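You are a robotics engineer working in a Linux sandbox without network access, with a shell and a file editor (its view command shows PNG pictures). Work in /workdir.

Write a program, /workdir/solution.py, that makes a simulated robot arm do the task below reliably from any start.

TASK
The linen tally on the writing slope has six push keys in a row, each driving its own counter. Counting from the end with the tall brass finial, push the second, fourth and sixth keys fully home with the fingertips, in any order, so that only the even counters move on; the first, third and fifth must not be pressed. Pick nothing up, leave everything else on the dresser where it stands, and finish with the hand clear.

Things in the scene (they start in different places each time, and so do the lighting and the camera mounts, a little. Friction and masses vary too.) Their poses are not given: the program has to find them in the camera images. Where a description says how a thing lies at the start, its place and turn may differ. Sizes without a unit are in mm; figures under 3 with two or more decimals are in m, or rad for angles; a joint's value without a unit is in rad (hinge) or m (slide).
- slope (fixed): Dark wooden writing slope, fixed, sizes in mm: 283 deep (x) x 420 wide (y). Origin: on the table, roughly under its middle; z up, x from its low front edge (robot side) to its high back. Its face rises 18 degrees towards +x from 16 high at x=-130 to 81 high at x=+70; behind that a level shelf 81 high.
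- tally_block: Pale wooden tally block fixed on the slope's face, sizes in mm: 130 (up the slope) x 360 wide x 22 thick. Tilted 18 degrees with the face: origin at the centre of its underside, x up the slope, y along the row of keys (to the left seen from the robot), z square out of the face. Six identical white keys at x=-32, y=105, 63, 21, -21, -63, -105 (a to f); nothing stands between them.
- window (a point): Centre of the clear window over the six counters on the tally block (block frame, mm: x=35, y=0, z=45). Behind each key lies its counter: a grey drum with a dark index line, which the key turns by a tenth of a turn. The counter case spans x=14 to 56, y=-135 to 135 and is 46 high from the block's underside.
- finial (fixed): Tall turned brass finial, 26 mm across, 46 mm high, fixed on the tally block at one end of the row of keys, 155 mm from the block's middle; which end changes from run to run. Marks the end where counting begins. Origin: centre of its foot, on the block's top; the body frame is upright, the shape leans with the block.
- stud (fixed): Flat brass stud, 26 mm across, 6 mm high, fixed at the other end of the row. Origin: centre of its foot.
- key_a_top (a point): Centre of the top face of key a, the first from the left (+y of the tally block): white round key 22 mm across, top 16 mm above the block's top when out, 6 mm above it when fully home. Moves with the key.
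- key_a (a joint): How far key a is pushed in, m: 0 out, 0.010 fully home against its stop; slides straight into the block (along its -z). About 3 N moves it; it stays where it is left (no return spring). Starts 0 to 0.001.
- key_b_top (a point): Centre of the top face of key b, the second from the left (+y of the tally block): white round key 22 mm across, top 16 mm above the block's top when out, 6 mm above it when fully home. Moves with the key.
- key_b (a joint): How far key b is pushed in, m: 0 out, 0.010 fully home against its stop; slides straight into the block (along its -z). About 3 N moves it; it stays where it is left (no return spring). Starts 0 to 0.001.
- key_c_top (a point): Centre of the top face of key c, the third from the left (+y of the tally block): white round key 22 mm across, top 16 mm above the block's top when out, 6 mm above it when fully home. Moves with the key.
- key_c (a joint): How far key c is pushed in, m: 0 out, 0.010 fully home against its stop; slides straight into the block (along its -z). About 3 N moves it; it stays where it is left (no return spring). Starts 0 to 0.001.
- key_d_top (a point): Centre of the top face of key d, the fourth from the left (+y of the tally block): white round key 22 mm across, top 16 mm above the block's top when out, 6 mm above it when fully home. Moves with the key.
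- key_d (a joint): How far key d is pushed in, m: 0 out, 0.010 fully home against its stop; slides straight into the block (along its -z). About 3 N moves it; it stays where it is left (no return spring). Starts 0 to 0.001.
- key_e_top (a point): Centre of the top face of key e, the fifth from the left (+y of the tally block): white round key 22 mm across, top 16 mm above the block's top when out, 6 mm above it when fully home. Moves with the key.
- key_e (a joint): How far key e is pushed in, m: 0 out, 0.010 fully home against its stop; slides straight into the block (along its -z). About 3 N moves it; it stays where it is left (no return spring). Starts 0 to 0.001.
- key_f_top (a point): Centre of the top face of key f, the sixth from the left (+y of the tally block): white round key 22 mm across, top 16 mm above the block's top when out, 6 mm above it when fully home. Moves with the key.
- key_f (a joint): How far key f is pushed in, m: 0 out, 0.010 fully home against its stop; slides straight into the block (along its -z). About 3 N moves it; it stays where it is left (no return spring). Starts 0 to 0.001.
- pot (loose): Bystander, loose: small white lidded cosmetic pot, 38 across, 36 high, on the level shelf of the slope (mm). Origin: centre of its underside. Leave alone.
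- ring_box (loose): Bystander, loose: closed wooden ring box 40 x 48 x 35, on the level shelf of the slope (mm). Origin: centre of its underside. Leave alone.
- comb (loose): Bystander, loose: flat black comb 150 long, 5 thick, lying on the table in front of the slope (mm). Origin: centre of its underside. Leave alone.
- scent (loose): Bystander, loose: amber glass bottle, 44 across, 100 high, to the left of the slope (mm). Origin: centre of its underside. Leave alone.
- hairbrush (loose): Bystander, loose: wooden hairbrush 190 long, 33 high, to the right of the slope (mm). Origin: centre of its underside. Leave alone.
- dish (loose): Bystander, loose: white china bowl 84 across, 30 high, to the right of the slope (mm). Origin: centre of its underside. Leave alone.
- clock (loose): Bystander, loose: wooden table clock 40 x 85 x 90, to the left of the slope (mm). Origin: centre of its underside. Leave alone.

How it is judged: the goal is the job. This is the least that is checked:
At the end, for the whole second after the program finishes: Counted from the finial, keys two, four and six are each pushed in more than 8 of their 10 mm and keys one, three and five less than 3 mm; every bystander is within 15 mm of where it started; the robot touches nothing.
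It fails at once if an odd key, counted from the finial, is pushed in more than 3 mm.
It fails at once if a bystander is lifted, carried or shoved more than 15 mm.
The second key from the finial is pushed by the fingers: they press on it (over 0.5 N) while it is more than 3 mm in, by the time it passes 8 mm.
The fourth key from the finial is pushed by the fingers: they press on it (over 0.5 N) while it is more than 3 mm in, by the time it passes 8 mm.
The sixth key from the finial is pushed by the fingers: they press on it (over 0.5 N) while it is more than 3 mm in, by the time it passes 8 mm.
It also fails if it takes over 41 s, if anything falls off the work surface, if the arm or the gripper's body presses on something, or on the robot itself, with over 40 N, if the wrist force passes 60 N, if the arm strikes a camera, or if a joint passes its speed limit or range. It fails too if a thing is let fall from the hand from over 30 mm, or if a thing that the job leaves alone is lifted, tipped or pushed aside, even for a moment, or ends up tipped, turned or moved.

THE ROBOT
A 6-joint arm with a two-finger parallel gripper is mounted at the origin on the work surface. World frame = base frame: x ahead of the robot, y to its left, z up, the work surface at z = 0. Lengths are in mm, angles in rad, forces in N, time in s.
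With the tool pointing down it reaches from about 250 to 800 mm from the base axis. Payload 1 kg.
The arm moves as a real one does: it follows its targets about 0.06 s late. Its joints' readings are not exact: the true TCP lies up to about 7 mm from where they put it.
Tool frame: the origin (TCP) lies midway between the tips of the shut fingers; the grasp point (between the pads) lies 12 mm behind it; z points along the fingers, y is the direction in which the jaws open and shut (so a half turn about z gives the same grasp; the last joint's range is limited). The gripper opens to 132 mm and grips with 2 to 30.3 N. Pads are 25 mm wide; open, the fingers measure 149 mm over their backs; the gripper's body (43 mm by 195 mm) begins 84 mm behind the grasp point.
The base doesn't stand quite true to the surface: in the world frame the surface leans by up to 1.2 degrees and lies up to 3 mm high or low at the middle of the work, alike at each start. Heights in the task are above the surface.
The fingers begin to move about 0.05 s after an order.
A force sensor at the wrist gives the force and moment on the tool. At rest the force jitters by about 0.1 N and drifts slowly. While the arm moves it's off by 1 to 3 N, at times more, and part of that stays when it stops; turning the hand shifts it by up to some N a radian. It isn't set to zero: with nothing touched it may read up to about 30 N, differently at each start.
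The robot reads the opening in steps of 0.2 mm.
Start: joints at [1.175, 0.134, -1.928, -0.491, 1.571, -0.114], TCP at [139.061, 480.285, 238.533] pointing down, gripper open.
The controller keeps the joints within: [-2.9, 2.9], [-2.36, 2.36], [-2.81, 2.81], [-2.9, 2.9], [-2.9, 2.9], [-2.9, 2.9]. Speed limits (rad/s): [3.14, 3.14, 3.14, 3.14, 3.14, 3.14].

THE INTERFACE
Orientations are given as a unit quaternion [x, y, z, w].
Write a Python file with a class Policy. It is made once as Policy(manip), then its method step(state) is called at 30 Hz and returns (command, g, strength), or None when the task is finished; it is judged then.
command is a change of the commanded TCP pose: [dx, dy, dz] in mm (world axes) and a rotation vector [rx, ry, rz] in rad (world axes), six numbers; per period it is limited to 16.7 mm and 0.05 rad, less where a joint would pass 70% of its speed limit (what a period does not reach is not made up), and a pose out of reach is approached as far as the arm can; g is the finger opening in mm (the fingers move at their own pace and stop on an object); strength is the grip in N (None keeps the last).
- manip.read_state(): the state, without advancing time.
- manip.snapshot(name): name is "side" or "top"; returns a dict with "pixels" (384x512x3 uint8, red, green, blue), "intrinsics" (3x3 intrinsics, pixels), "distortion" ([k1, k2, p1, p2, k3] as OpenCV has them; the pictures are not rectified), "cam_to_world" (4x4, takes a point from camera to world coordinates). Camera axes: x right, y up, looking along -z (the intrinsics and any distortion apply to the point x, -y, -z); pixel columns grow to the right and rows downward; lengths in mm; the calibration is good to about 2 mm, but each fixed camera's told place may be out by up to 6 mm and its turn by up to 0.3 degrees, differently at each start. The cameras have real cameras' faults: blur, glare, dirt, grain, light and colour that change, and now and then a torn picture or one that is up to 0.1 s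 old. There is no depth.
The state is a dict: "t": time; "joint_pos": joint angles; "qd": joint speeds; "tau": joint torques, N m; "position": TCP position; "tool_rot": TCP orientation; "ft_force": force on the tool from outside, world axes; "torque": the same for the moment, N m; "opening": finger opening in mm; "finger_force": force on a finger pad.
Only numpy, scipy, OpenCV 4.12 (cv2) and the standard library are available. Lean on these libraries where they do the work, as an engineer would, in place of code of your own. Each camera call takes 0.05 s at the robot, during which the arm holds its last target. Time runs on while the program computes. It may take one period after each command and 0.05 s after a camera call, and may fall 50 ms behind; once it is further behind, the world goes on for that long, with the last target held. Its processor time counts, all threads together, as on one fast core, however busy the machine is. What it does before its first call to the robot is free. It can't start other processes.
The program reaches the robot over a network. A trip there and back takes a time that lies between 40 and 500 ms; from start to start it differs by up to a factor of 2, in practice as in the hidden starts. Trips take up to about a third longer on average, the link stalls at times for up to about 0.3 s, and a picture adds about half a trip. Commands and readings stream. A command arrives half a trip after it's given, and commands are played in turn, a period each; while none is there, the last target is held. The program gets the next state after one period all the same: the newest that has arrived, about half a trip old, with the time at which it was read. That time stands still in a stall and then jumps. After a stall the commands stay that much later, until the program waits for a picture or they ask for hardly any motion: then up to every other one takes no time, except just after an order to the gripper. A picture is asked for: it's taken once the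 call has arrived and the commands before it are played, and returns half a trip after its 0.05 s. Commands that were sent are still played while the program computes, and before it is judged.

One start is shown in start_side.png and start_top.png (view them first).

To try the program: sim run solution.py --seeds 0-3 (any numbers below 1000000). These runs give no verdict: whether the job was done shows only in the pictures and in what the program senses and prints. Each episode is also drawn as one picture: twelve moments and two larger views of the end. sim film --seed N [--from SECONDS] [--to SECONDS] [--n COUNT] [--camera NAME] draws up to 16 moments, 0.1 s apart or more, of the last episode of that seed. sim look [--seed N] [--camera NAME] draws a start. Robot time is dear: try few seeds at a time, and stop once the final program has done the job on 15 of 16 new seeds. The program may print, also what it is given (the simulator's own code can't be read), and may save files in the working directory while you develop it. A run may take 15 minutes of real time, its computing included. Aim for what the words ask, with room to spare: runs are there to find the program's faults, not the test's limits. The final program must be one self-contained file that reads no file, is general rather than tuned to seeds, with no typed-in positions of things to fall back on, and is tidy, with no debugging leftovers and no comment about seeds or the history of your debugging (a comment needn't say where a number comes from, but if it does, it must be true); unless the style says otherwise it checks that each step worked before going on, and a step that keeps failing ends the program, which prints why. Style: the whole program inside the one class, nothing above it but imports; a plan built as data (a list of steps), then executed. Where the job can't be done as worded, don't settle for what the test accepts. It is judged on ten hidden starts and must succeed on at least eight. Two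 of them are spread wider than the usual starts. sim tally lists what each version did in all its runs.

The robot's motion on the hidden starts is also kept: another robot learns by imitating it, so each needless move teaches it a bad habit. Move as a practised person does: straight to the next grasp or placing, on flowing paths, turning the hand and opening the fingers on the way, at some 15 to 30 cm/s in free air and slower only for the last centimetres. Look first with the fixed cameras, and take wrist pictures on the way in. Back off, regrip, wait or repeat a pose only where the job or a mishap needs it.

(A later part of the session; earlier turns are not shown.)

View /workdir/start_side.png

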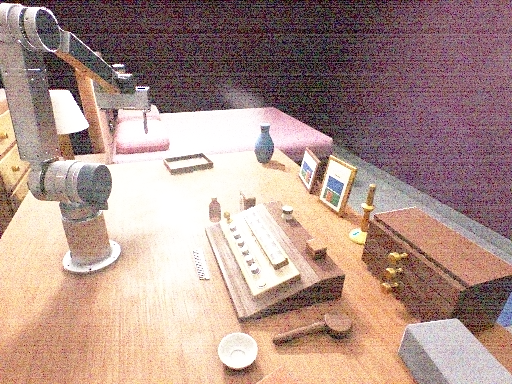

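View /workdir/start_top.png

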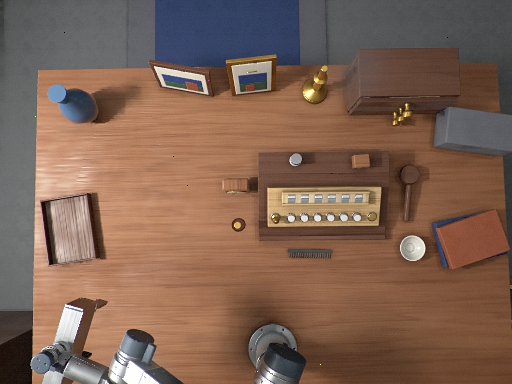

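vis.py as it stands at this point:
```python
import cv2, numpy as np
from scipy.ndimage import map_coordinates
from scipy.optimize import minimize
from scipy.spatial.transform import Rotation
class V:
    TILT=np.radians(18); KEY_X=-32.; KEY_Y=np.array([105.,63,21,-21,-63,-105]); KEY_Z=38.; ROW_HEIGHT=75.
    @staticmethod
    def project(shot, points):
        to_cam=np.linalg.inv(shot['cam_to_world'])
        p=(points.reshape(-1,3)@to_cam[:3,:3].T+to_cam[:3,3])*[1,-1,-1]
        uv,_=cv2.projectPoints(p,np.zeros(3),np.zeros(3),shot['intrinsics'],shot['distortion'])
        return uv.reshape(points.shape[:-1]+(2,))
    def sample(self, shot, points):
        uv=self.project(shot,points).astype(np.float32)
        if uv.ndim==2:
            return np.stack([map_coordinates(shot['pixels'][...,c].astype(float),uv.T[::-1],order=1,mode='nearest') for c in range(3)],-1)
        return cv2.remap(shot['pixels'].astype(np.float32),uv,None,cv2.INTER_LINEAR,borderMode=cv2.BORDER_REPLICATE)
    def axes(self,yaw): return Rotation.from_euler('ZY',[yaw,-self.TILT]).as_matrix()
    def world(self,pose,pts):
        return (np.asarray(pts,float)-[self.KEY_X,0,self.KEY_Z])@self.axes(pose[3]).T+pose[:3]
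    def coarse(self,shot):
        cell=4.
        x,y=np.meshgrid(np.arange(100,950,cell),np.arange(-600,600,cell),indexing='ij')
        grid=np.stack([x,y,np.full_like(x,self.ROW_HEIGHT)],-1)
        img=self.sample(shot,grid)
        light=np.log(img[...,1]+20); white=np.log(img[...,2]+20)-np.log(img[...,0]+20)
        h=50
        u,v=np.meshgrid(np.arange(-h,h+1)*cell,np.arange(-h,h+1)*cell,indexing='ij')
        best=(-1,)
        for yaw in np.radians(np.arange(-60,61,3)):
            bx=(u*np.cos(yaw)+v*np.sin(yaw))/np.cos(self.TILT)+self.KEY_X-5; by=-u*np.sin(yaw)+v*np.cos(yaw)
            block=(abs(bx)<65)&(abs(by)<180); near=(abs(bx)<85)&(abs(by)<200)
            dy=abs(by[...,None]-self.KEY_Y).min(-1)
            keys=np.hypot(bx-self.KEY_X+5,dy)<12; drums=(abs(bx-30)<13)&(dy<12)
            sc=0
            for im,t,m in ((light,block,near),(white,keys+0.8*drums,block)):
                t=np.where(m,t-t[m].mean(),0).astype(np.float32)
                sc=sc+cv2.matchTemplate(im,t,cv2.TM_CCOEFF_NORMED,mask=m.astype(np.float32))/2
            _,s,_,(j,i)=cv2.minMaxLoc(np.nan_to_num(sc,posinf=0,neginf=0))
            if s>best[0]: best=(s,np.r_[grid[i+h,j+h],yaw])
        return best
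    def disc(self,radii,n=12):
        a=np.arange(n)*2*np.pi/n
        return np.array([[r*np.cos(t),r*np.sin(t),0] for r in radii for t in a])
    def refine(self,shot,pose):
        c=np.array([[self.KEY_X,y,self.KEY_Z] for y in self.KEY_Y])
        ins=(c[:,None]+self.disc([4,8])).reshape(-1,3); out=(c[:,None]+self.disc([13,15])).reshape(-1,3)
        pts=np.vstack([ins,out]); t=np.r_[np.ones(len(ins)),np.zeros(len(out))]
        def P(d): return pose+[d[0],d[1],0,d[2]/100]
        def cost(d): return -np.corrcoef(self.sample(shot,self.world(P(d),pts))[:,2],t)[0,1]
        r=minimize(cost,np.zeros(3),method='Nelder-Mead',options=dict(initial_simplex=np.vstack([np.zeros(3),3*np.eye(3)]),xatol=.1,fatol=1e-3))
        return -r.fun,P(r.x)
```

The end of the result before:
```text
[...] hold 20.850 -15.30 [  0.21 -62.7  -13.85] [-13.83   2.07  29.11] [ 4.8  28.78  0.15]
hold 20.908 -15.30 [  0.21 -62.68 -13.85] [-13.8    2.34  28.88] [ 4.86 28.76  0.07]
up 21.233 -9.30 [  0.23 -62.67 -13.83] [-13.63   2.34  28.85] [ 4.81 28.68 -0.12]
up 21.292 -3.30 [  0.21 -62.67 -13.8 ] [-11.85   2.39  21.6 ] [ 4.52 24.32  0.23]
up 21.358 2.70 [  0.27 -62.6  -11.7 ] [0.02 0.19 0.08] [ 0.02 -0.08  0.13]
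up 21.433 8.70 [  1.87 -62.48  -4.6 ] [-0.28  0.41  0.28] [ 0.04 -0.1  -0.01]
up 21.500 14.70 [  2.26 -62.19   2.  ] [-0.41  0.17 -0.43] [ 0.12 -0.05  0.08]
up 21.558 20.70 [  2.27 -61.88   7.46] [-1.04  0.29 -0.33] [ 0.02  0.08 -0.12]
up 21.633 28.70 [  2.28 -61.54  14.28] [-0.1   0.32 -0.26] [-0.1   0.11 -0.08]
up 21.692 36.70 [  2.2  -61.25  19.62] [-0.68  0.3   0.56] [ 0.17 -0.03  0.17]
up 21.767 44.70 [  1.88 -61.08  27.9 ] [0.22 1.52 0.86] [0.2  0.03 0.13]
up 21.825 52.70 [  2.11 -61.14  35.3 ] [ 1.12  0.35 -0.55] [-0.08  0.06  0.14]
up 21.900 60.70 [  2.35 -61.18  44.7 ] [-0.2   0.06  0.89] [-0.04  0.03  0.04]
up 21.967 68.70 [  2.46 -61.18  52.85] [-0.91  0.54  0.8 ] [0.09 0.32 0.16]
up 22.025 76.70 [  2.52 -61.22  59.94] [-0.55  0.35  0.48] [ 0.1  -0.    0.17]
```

```bash
cd /workdir; cat > sh.py <<'E'
import pickle,sys,numpy as np,cv2
from vis import V
from scipy.spatial.transform import Rotation
v=V(); d=pickle.load(open(sys.argv[1],'rb')); p=d['pose']
T=[]
for tag,top,side,st in d['shots'][1:]:
    row=[]
    for sh in (top,side):
        ctr=v.project(sh,p[None,:3]+[-10,0,30])[0].astype(int); o=ctr-[60,32]
        im=cv2.resize(sh['pixels'][o[1]:o[1]+64,o[0]:o[0]+120],None,fx=7,fy=7,interpolation=cv2.INTER_CUBIC)
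        R=Rotation.from_quat(st['tool_rot'])
        W=st['position']+R.apply([[0,0,0]]+[[x,y,-96] for x in(-21.5,21.5) for y in(-97.5,97.5)])
        for q in v.project(sh,W): cv2.circle(im,tuple(((q-o+.5)*7).astype(int)),2,(0,255,0),-1)
        row.append(im)
    T.append(np.hstack(row))
cv2.imwrite('o.png',np.vstack([T[i] for i in (0,1,4,6)])[...,::-1])
E
python3 sh.py data/e_*.pkl
```

View /workdir/o.png

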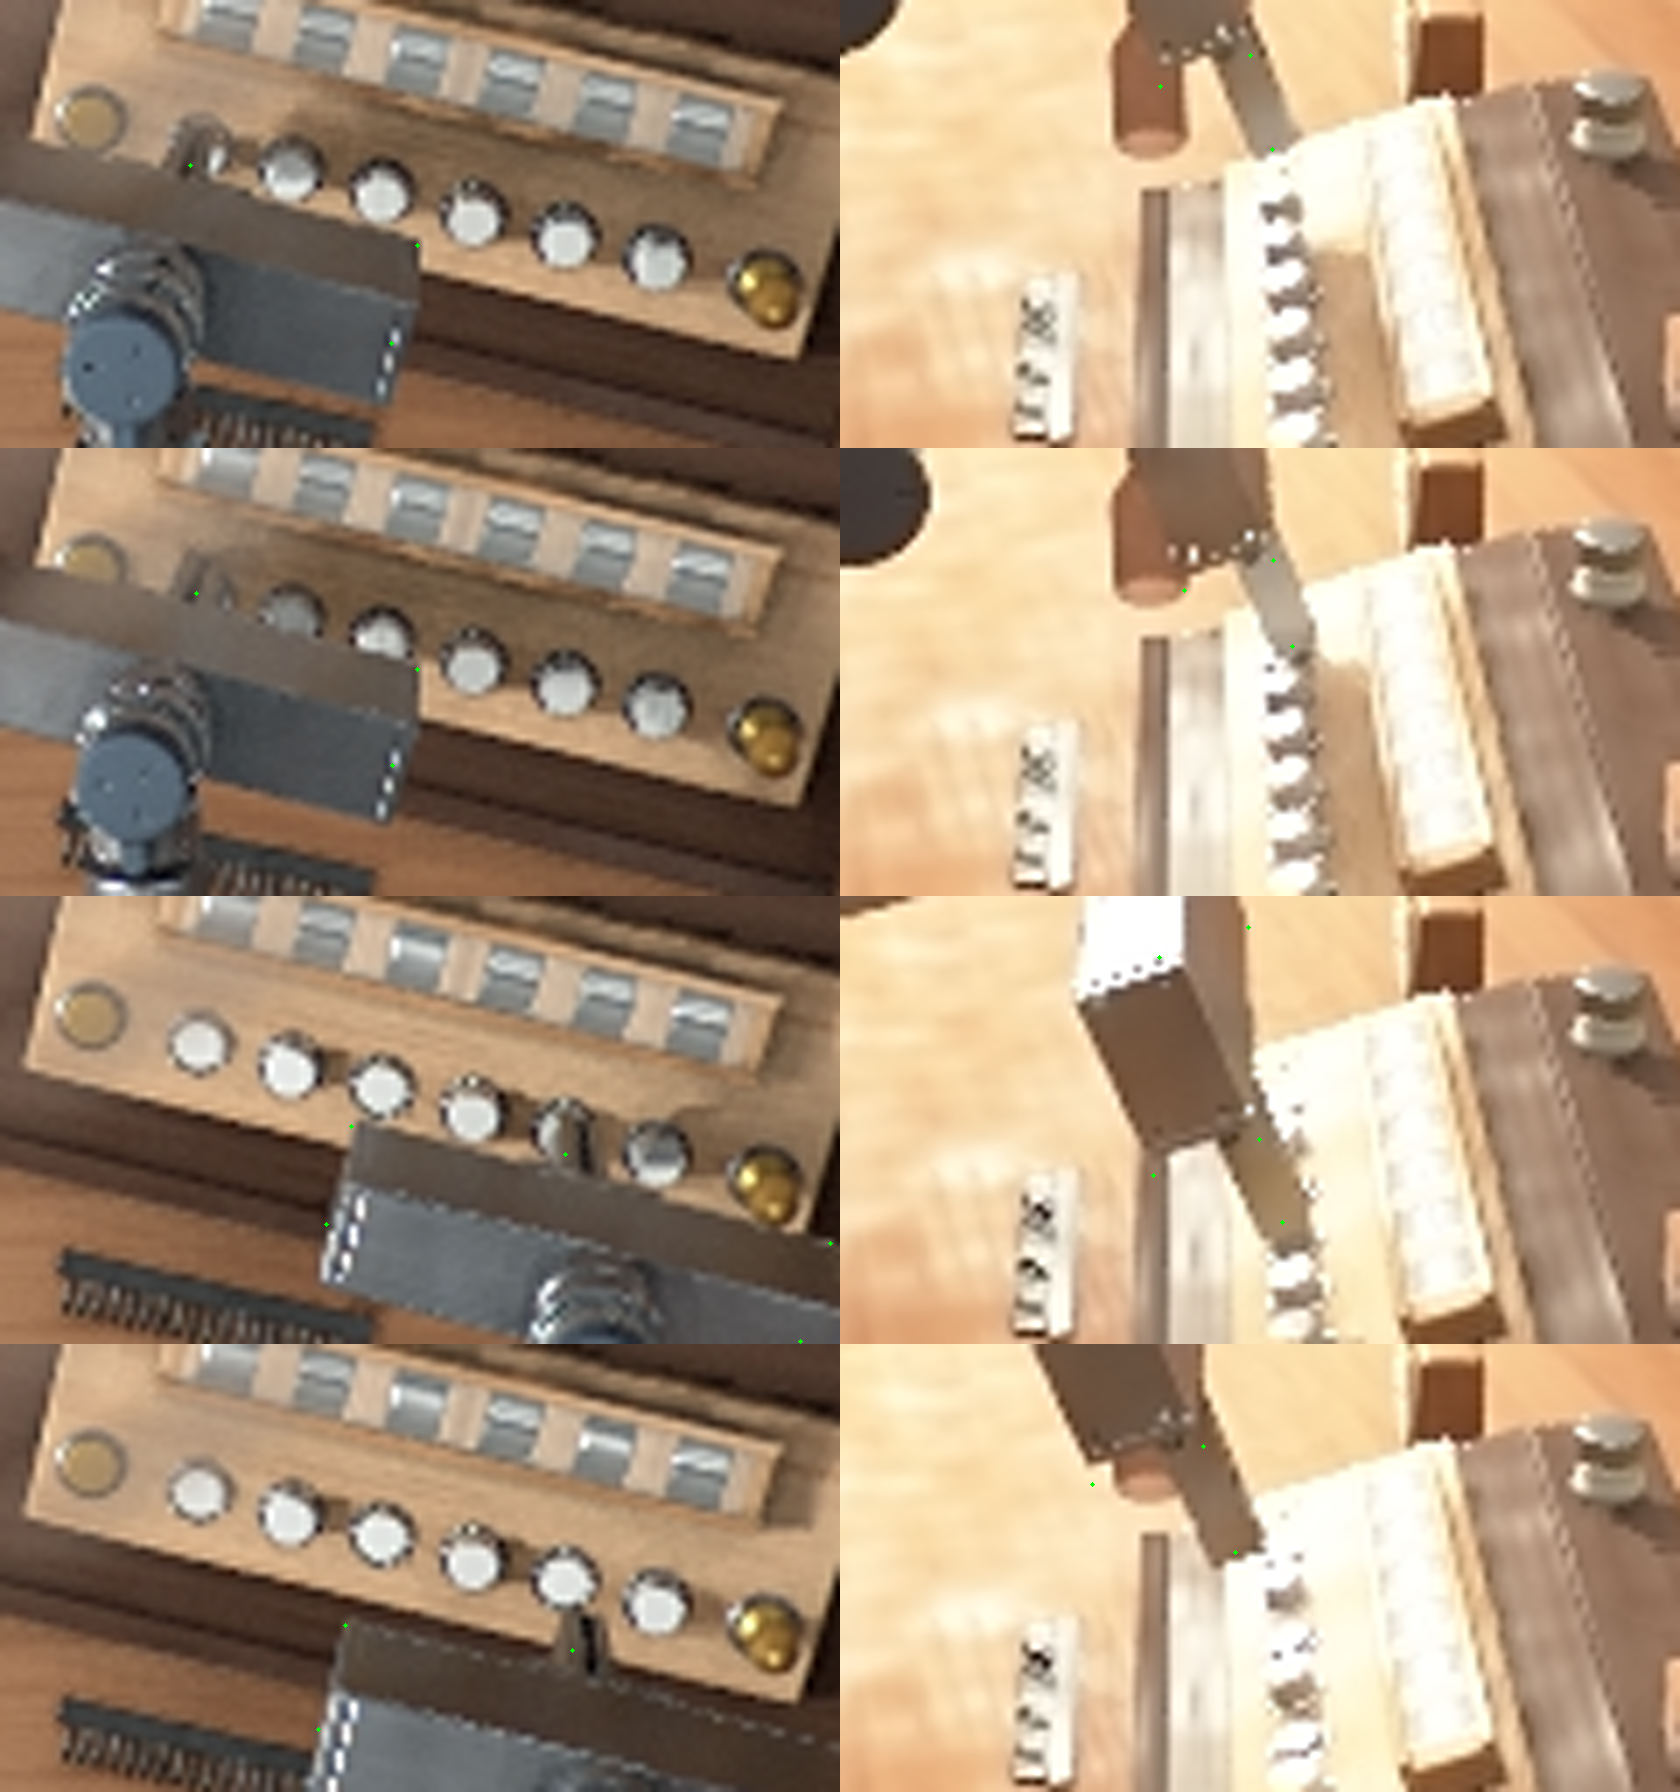

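```bash
cd /workdir; cat > solution.py <<'E'
import cv2
import numpy as np
from scipy.interpolate import BPoly
from scipy.ndimage import map_coordinates
from scipy.optimize import minimize
from scipy.spatial.transform import Rotation, Slerp


class Policy:
    """Pushes home keys two, four and six of the linen tally, counted from the finial.

    Lengths are in mm. The row frame has the tally block's axes (x up the slope, y along
    the keys, z out of the face) and its origin midway between the tops of the keys when
    they are out. A row pose is that origin's world x, y, z and the block's yaw.
    """

    class Failed(Exception):
        """A step did not work; the message says why."""

    PERIOD = 1 / 30

    # The tally
    TILT = np.radians(18)
    ROW_HEIGHT = 75.0
    KEY_Y = np.array([105.0, 63.0, 21.0, -21.0, -63.0, -105.0])
    KEY_NAMES = "abcdef"
    STROKE = 10.0
    END_Y = 155.0
    STUD_Z = -10.0

    # Vision
    CELL = 5.0
    LOOKS = 4

    # Motion (mm/s, mm/s^2)
    TRAVEL_SPEED = 280.0
    ACCELERATION = 700.0
    PUSH_SPEED = 24.0
    CREEP_SPEED = 5.0
    FIRST_HOVER = 16.0
    HOVER = 9.0

    # Forces along the key's axis (N)
    TOUCH_FORCE = 1.3
    STOP_FORCE = 7.0

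    def __init__(self, manip):
        self.manip = manip
        self.templates = [(yaw, self.block_template(yaw))
                          for yaw in np.radians(np.arange(-60, 61, 5))]
        x, y = np.meshgrid(np.arange(100, 950, self.CELL), np.arange(-600, 600, self.CELL),
                           indexing="ij")
        self.grid = np.stack([x, y, np.full_like(x, self.ROW_HEIGHT)], axis=-1)
        self.state = None
        self.position = None      # commanded TCP position
        self.rotation = None      # commanded TCP orientation
        self.row = None
        self.top_z = None         # height of the last key's top as felt, row frame
        self.plan = [(self.survey,)]
        self.program = self.execute()

    def step(self, state):
        self.state = state
        if self.position is None:
            self.position = np.array(state["position"])
            self.rotation = Rotation.from_quat(state["tool_rot"])
        return next(self.program, None)

    # ---- The plan

    def execute(self):
        try:
            while self.plan:
                action, *arguments = self.plan.pop(0)
                yield from action(*arguments) or ()
        except self.Failed as reason:
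            print("Stopped:", reason)

    def survey(self):
        shot = self.manip.snapshot("top")
        self.row = self.fit_keys(shot, self.find_block(shot)[1])[1]
        left, right = (self.roughness(shot, y) for y in (self.END_Y, -self.END_Y))
        print(self.row, left, right)
        from_finial = list(range(6)) if left > right else list(range(6))[::-1]
        for key in sorted(from_finial[1::2]):
            self.plan += [(self.approach, key), (self.push, key)]
        self.plan.append((self.withdraw,))

    def approach(self, key):
        y = self.KEY_Y[key]
        if self.top_z is None:
            end = self.to_world(self.row, [0, y, self.FIRST_HOVER])
            across = (end - self.position) * [1, 1, 0]
            path = [self.position, self.position + across / 3, end + 110 * self.normal(), end]
        else:
            end = self.to_world(self.row, [0, y, self.top_z + self.HOVER])
            path = [self.position, self.position + 38 * self.normal(), end + 20 * self.normal(), end]
        hand = Rotation.from_matrix(self.axes(self.row[3]) * [1, -1, -1])
        yield from self.glide(path, hand, self.PUSH_SPEED)

    def push(self, key):
        normal = self.normal()
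        heights, forces, stamp = [], [], None
        touch = None
        while True:
            if self.state["t"] == stamp:
                yield self.command(self.position)
                continue
            stamp = self.state["t"]
            heights.append(self.height(self.state["position"]))
            forces.append(self.state["ft_force"] @ normal)
            if touch is None:
                free = np.median(forces[-8:-2] or forces)
                if len(forces) > 4 and min(forces[-2:]) > free + self.TOUCH_FORCE:
                    touch = heights[-3]
            if forces[-1] > free + self.STOP_FORCE:
                break
            z = self.height(self.position)
            if z < -26:
                raise self.Failed("no stop")
            slow_from = -8.0 if touch is None else touch - 8.5
            speed = np.clip((z - slow_from) / (2 * self.PERIOD), self.CREEP_SPEED, self.PUSH_SPEED)
            yield self.command(self.position - normal * speed * self.PERIOD)
        print(self.KEY_NAMES[key], touch, heights[-1])
        self.top_z = heights[-1] + self.STROKE

    def withdraw(self):
        start, normal = self.position, self.normal()
        yield from self.glide([start, start + 70 * normal], self.rotation, 0.0)

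    # ---- Motion

    def command(self, position, rotation=None):
        rotation = self.rotation if rotation is None else rotation
        change = np.r_[position - self.position, (rotation * self.rotation.inv()).as_rotvec()]
        self.position, self.rotation = position, rotation
        return change, 0.0, 15.0

    def glide(self, control_points, rotation, end_speed):
        """Follows a Bezier curve from rest, turning the hand on the way."""
        curve = BPoly(np.array(control_points)[:, None], [0, 1])
        u = np.linspace(0, 1, 400)
        length = np.r_[0, np.cumsum(np.linalg.norm(np.diff(curve(u), axis=0), axis=1))]
        speed = np.minimum.reduce([
            np.full_like(u, self.TRAVEL_SPEED),
            np.sqrt(2 * self.ACCELERATION * length),
            np.sqrt(end_speed ** 2 + self.ACCELERATION * (length[-1] - length))])
        time = np.r_[0, np.cumsum(2 * np.diff(length) / (speed[1:] + speed[:-1]))]
        turn = Slerp([0, 1], Rotation.concatenate([self.rotation, rotation]))
        periods = int(np.ceil(time[-1] / self.PERIOD))
        for share in np.arange(1, periods + 1) / periods:
            turned = min(share / 0.85, 1.0)
            yield self.command(curve(np.interp(share * time[-1], time, u)),
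                               turn(turned ** 2 * (3 - 2 * turned)))

    # ---- Geometry

    def axes(self, yaw):
        return Rotation.from_euler("ZY", [yaw, -self.TILT]).as_matrix()

    def to_world(self, row, points):
        return np.asarray(points, float) @ self.axes(row[3]).T + row[:3]

    def normal(self):
        return self.axes(self.row[3])[:, 2]

    def height(self, position):
        return (position - self.row[:3]) @ self.normal()

    @staticmethod
    def rings(*radii):
        angles = np.linspace(0, 2 * np.pi, 12, endpoint=False)
        return np.array([[r * np.cos(a), r * np.sin(a), 0] for r in radii for a in angles])

    # ---- Vision

    @staticmethod
    def sample(shot, points):
        """The picture's colours at world points."""
        to_camera = np.linalg.inv(shot["cam_to_world"])
        local = (points.reshape(-1, 3) @ to_camera[:3, :3].T + to_camera[:3, 3]) * [1, -1, -1]
        pixels, _ = cv2.projectPoints(local, np.zeros(3), np.zeros(3),
                                      shot["intrinsics"], shot["distortion"])
        at = pixels[:, 0, ::-1].T
        colours = [map_coordinates(shot["pixels"][..., c], at, np.float32, order=1, mode="nearest")
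                   for c in range(3)]
        return np.stack(colours, axis=-1).reshape(points.shape)

    def block_template(self, yaw):
        span = np.arange(-45, 46) * self.CELL
        u, v = np.meshgrid(span, span, indexing="ij")
        x = (u * np.cos(yaw) + v * np.sin(yaw)) / np.cos(self.TILT)
        y = v * np.cos(yaw) - u * np.sin(yaw)
        block = (abs(x - 37) < 65) & (abs(y) < 180)
        surround = (abs(x - 37) < 85) & (abs(y) < 200)
        beside = abs(y[..., None] - self.KEY_Y).min(axis=-1)
        keys = np.hypot(x, beside) < 12
        drums = (abs(x - 67) < 13) & (beside < 12)
        return [(pattern.astype(np.float32), mask.astype(np.float32))
                for pattern, mask in ((block, surround), (keys + 0.8 * drums, block))]

    def find_block(self, shot):
        red, green, blue = np.log(self.sample(shot, self.grid) + 20).transpose(2, 0, 1)
        matches = []
        for yaw, layers in self.templates:
            scores = np.mean([cv2.matchTemplate(image, pattern, cv2.TM_CCOEFF_NORMED, mask=mask)
                              for image, (pattern, mask) in zip((green, blue - red), layers)], axis=0)
            _, score, _, (j, i) = cv2.minMaxLoc(np.nan_to_num(scores, posinf=0, neginf=0))
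            half = len(layers[0][0]) // 2
            matches.append((score, np.r_[self.grid[i + half, j + half], yaw]))
        return max(matches, key=lambda match: match[0])

    def fit_keys(self, shot, row):
        centres = self.KEY_Y[:, None, None] * [0, 1, 0]
        points = (centres + self.rings(4, 8, 13, 15)).reshape(-1, 3)
        on_key = np.tile(np.repeat([1, 0], 24), len(centres))

        def moved(change):
            return row + [change[0], change[1], 0, change[2] / 100]

        def cost(change):
            blue = self.sample(shot, self.to_world(moved(change), points))[:, 2]
            return -np.corrcoef(blue, on_key)[0, 1]

        fit = minimize(cost, np.zeros(3), method="Nelder-Mead", options={
            "initial_simplex": np.vstack([np.zeros(3), 3 * np.eye(3)]), "xatol": 0.1, "fatol": 1e-3})
        return -fit.fun, moved(fit.x)

    def roughness(self, shot, y):
        colours = self.sample(shot, self.to_world(self.row, [0, y, self.STUD_Z] + self.rings(2, 5, 8)))
        return np.log(colours[:, :2].sum(axis=1) + 20).std()
E
cat > wrap.txt <<'E'

import pickle
Base=Policy
class Policy(Base):
    def __init__(s,m):
        class M:
            def snapshot(_,n):
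                r=m.snapshot(n); s.shots.append((n,r,m.read_state())); return r
            def read_state(_): return m.read_state()
        s.shots=[]; s.log=[]; s.tag=''; s.tail=0
        Base.__init__(s,M())
    def push(s,*a):
        s.tag='push'; yield from Base.push(s,*a); s.tag=''
    def step(s,st):
        if s.position is None: s.manip.snapshot('side')
        r=Base.step(s,st); s.log.append((s.tag,s.position,st))
        if r is None:
            s.tail+=1
            if s.tail<8: return np.zeros(6),0,None
            s.manip.snapshot('top'); s.manip.snapshot('side')
            pickle.dump(dict(log=s.log,shots=s.shots,row=s.row),open('data/r_%d_%d.pkl'%(s.row[0],s.row[1]),'wb'))
        return r
E
cat solution.py wrap.txt > dev.py; sim run dev.py --seeds 1-4
cat > tr.py <<'E'
import pickle,sys,numpy as np,cv2,glob,os
from solution import Policy
P=Policy(None); rows=[]
for f in sorted(glob.glob('data/r_*.pkl'),key=os.path.getmtime)[-int(sys.argv[1]):]:
    d=pickle.load(open(f,'rb')); P.row=d['row']; n=P.normal(); im=np.full((260,1700,3),255,np.uint8)
    L=d['log']; i0=[t for t,_,_ in L].index('push'); f0=L[i0][2]['ft_force']@n; t0=L[i0][2]['t']-1
    for k in (0,3,10): cv2.line(im,(0,200-k*8),(1700,200-k*8),(210,210,210))
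    for tag,p,st in L:
        x=int((st['t']-t0)*200)
        cv2.circle(im,(x,int(200-8*(st['ft_force']@n-f0))),2,(0,0,255) if tag else (0,150,255),-1)
        cv2.circle(im,(x,int(120-3*P.height(st['position']))),1,(255,0,0),-1)
    cv2.putText(im,f,(5,15),0,.5,(0,0,0)); rows.append(im)
cv2.imwrite('o.png',np.vstack(rows))
E
python3 tr.py 4
```

View /workdir/o.png

```text
seed 1: ran (11.18 s, 0.29 s of it while the program computed)
  peaks (forces smoothed over 0.04 s; joint_speed as a share of its limit): {'wrist_N': 18.44, 'joint_speed': 0.34}
  printed:
    [4.02984388e+02 1.94346352e+02 7.50000000e+01 2.22877471e-01] 0.037377086 0.22880064
    a -0.011214707877110488 -9.79077396931485
    c -0.2842086915753974 -10.91747856739944
    e -2.3898383510634233 -12.158226661109296
seed 2: ran (12.4 s, 0.33 s of it while the program computed)
  peaks (forces smoothed over 0.04 s; joint_speed as a share of its limit): {'wrist_N': 17.32, 'joint_speed': 0.23}
  printed:
    [ 4.73578731e+02 -1.08821811e+02  7.50000000e+01 -2.02686677e-01] 0.04185754 0.24273606
    a -2.619866511515323 -12.098989110522618
    c -2.938647842336993 -13.02209059299489
    e -3.8079029010824232 -14.132210985213531
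seed 3: ran (12.92 s, 0.31 s of it while the program computed)
  peaks (forces smoothed over 0.04 s; joint_speed as a share of its limit): {'wrist_N': 18.74, 'joint_speed': 0.24}
  printed:
    [ 5.03376845e+02 -1.46466499e+02  7.50000000e+01  4.23758986e-02] 0.03061188 0.2195498
    a -4.229024899464069 -14.448934809250625
    c -5.966289434962077 -15.742389788413194
    e -7.441296618273611 -17.03960831330465
seed 4: ran (12.94 s, 0.3 s of it while the program computed)
  peaks (forces smoothed over 0.04 s; joint_speed as a share of its limit): {'wrist_N': 23.61, 'joint_speed': 0.23}
  printed:
    [ 4.79080082e+02 -1.10441445e+01  7.50000000e+01 -2.14683030e-01] 0.05060241 0.31849536
    a -4.277643989477541 -13.812392190884673
    c -4.887167364713591 -14.86020060306536
    e -5.910074627900223 -15.958825765686043
seed 1 drawn, picture: /workdir/pics/film_9_1.png
seed 2 drawn, picture: /workdir/pics/film_9_2.png
seed 3 drawn, picture: /workdir/pics/film_9_3.png
seed 4 drawn, picture: /workdir/pics/film_9_4.png
4 run
```

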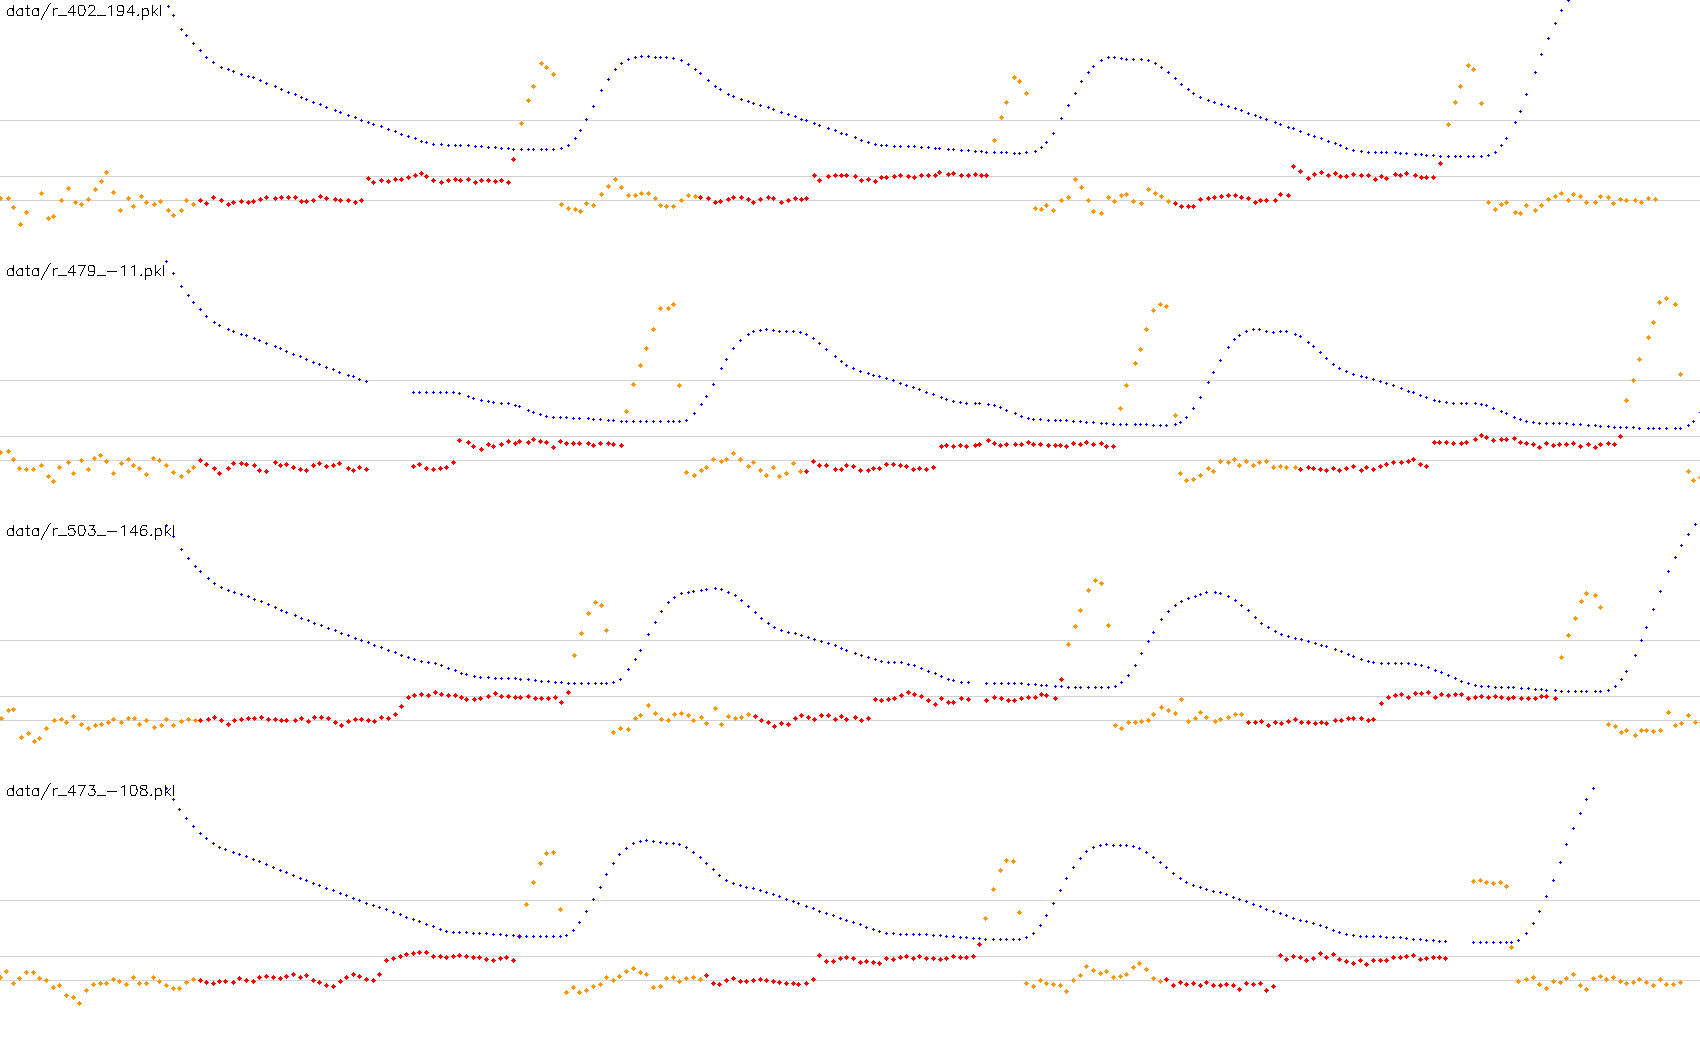

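```bash
cd /workdir; cat > en.py <<'E'
import pickle,sys,numpy as np,cv2,glob,os
from solution import Policy
from vis import V
from scipy.spatial.transform import Rotation
np.set_printoptions(suppress=True,precision=1,linewidth=150)
P=Policy(None); rows=[]
for f in sorted(glob.glob('data/r_*.pkl'),key=os.path.getmtime)[-int(sys.argv[1]):]:
    d=pickle.load(open(f,'rb')); row=d['row']
    tops=[s for s in d['shots'] if s[0]=='top']; _,top,st=tops[-1]; R=Rotation.from_quat(st['tool_rot'])
    x,y=np.meshgrid(np.arange(90,-40,-1.),np.arange(190,-190,-1.),indexing='ij')
    G=P.to_world(row,np.stack([x,y,x*0],-1))
    a=P.sample(tops[0][1],G); b=P.sample(top,G)
    x,y=np.meshgrid(np.arange(60,-70,-1.),np.arange(-130,130,1.),indexing='ij')
    H=R.apply(np.stack([x,y,x*0-96],-1).reshape(-1,3)).reshape(x.shape+(3,))+st['position']
    c=P.sample(top,H)
    im=cv2.resize(np.hstack([a,b,c]).astype(np.uint8),None,fx=1.8,fy=1.8)
    for xx in (21.5,):
        for yy in (-97.5,97.5): cv2.drawMarker(im,(int((760+130+yy)*1.8),int((60-xx)*1.8)),(0,255,0),0,12)
    cv2.putText(im,f[5:],(5,15),0,.5,(0,255,255)); rows.append(im)
cv2.imwrite('o.png',np.vstack(rows)[...,::-1])
E
python3 en.py 4
```

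View /workdir/o.png

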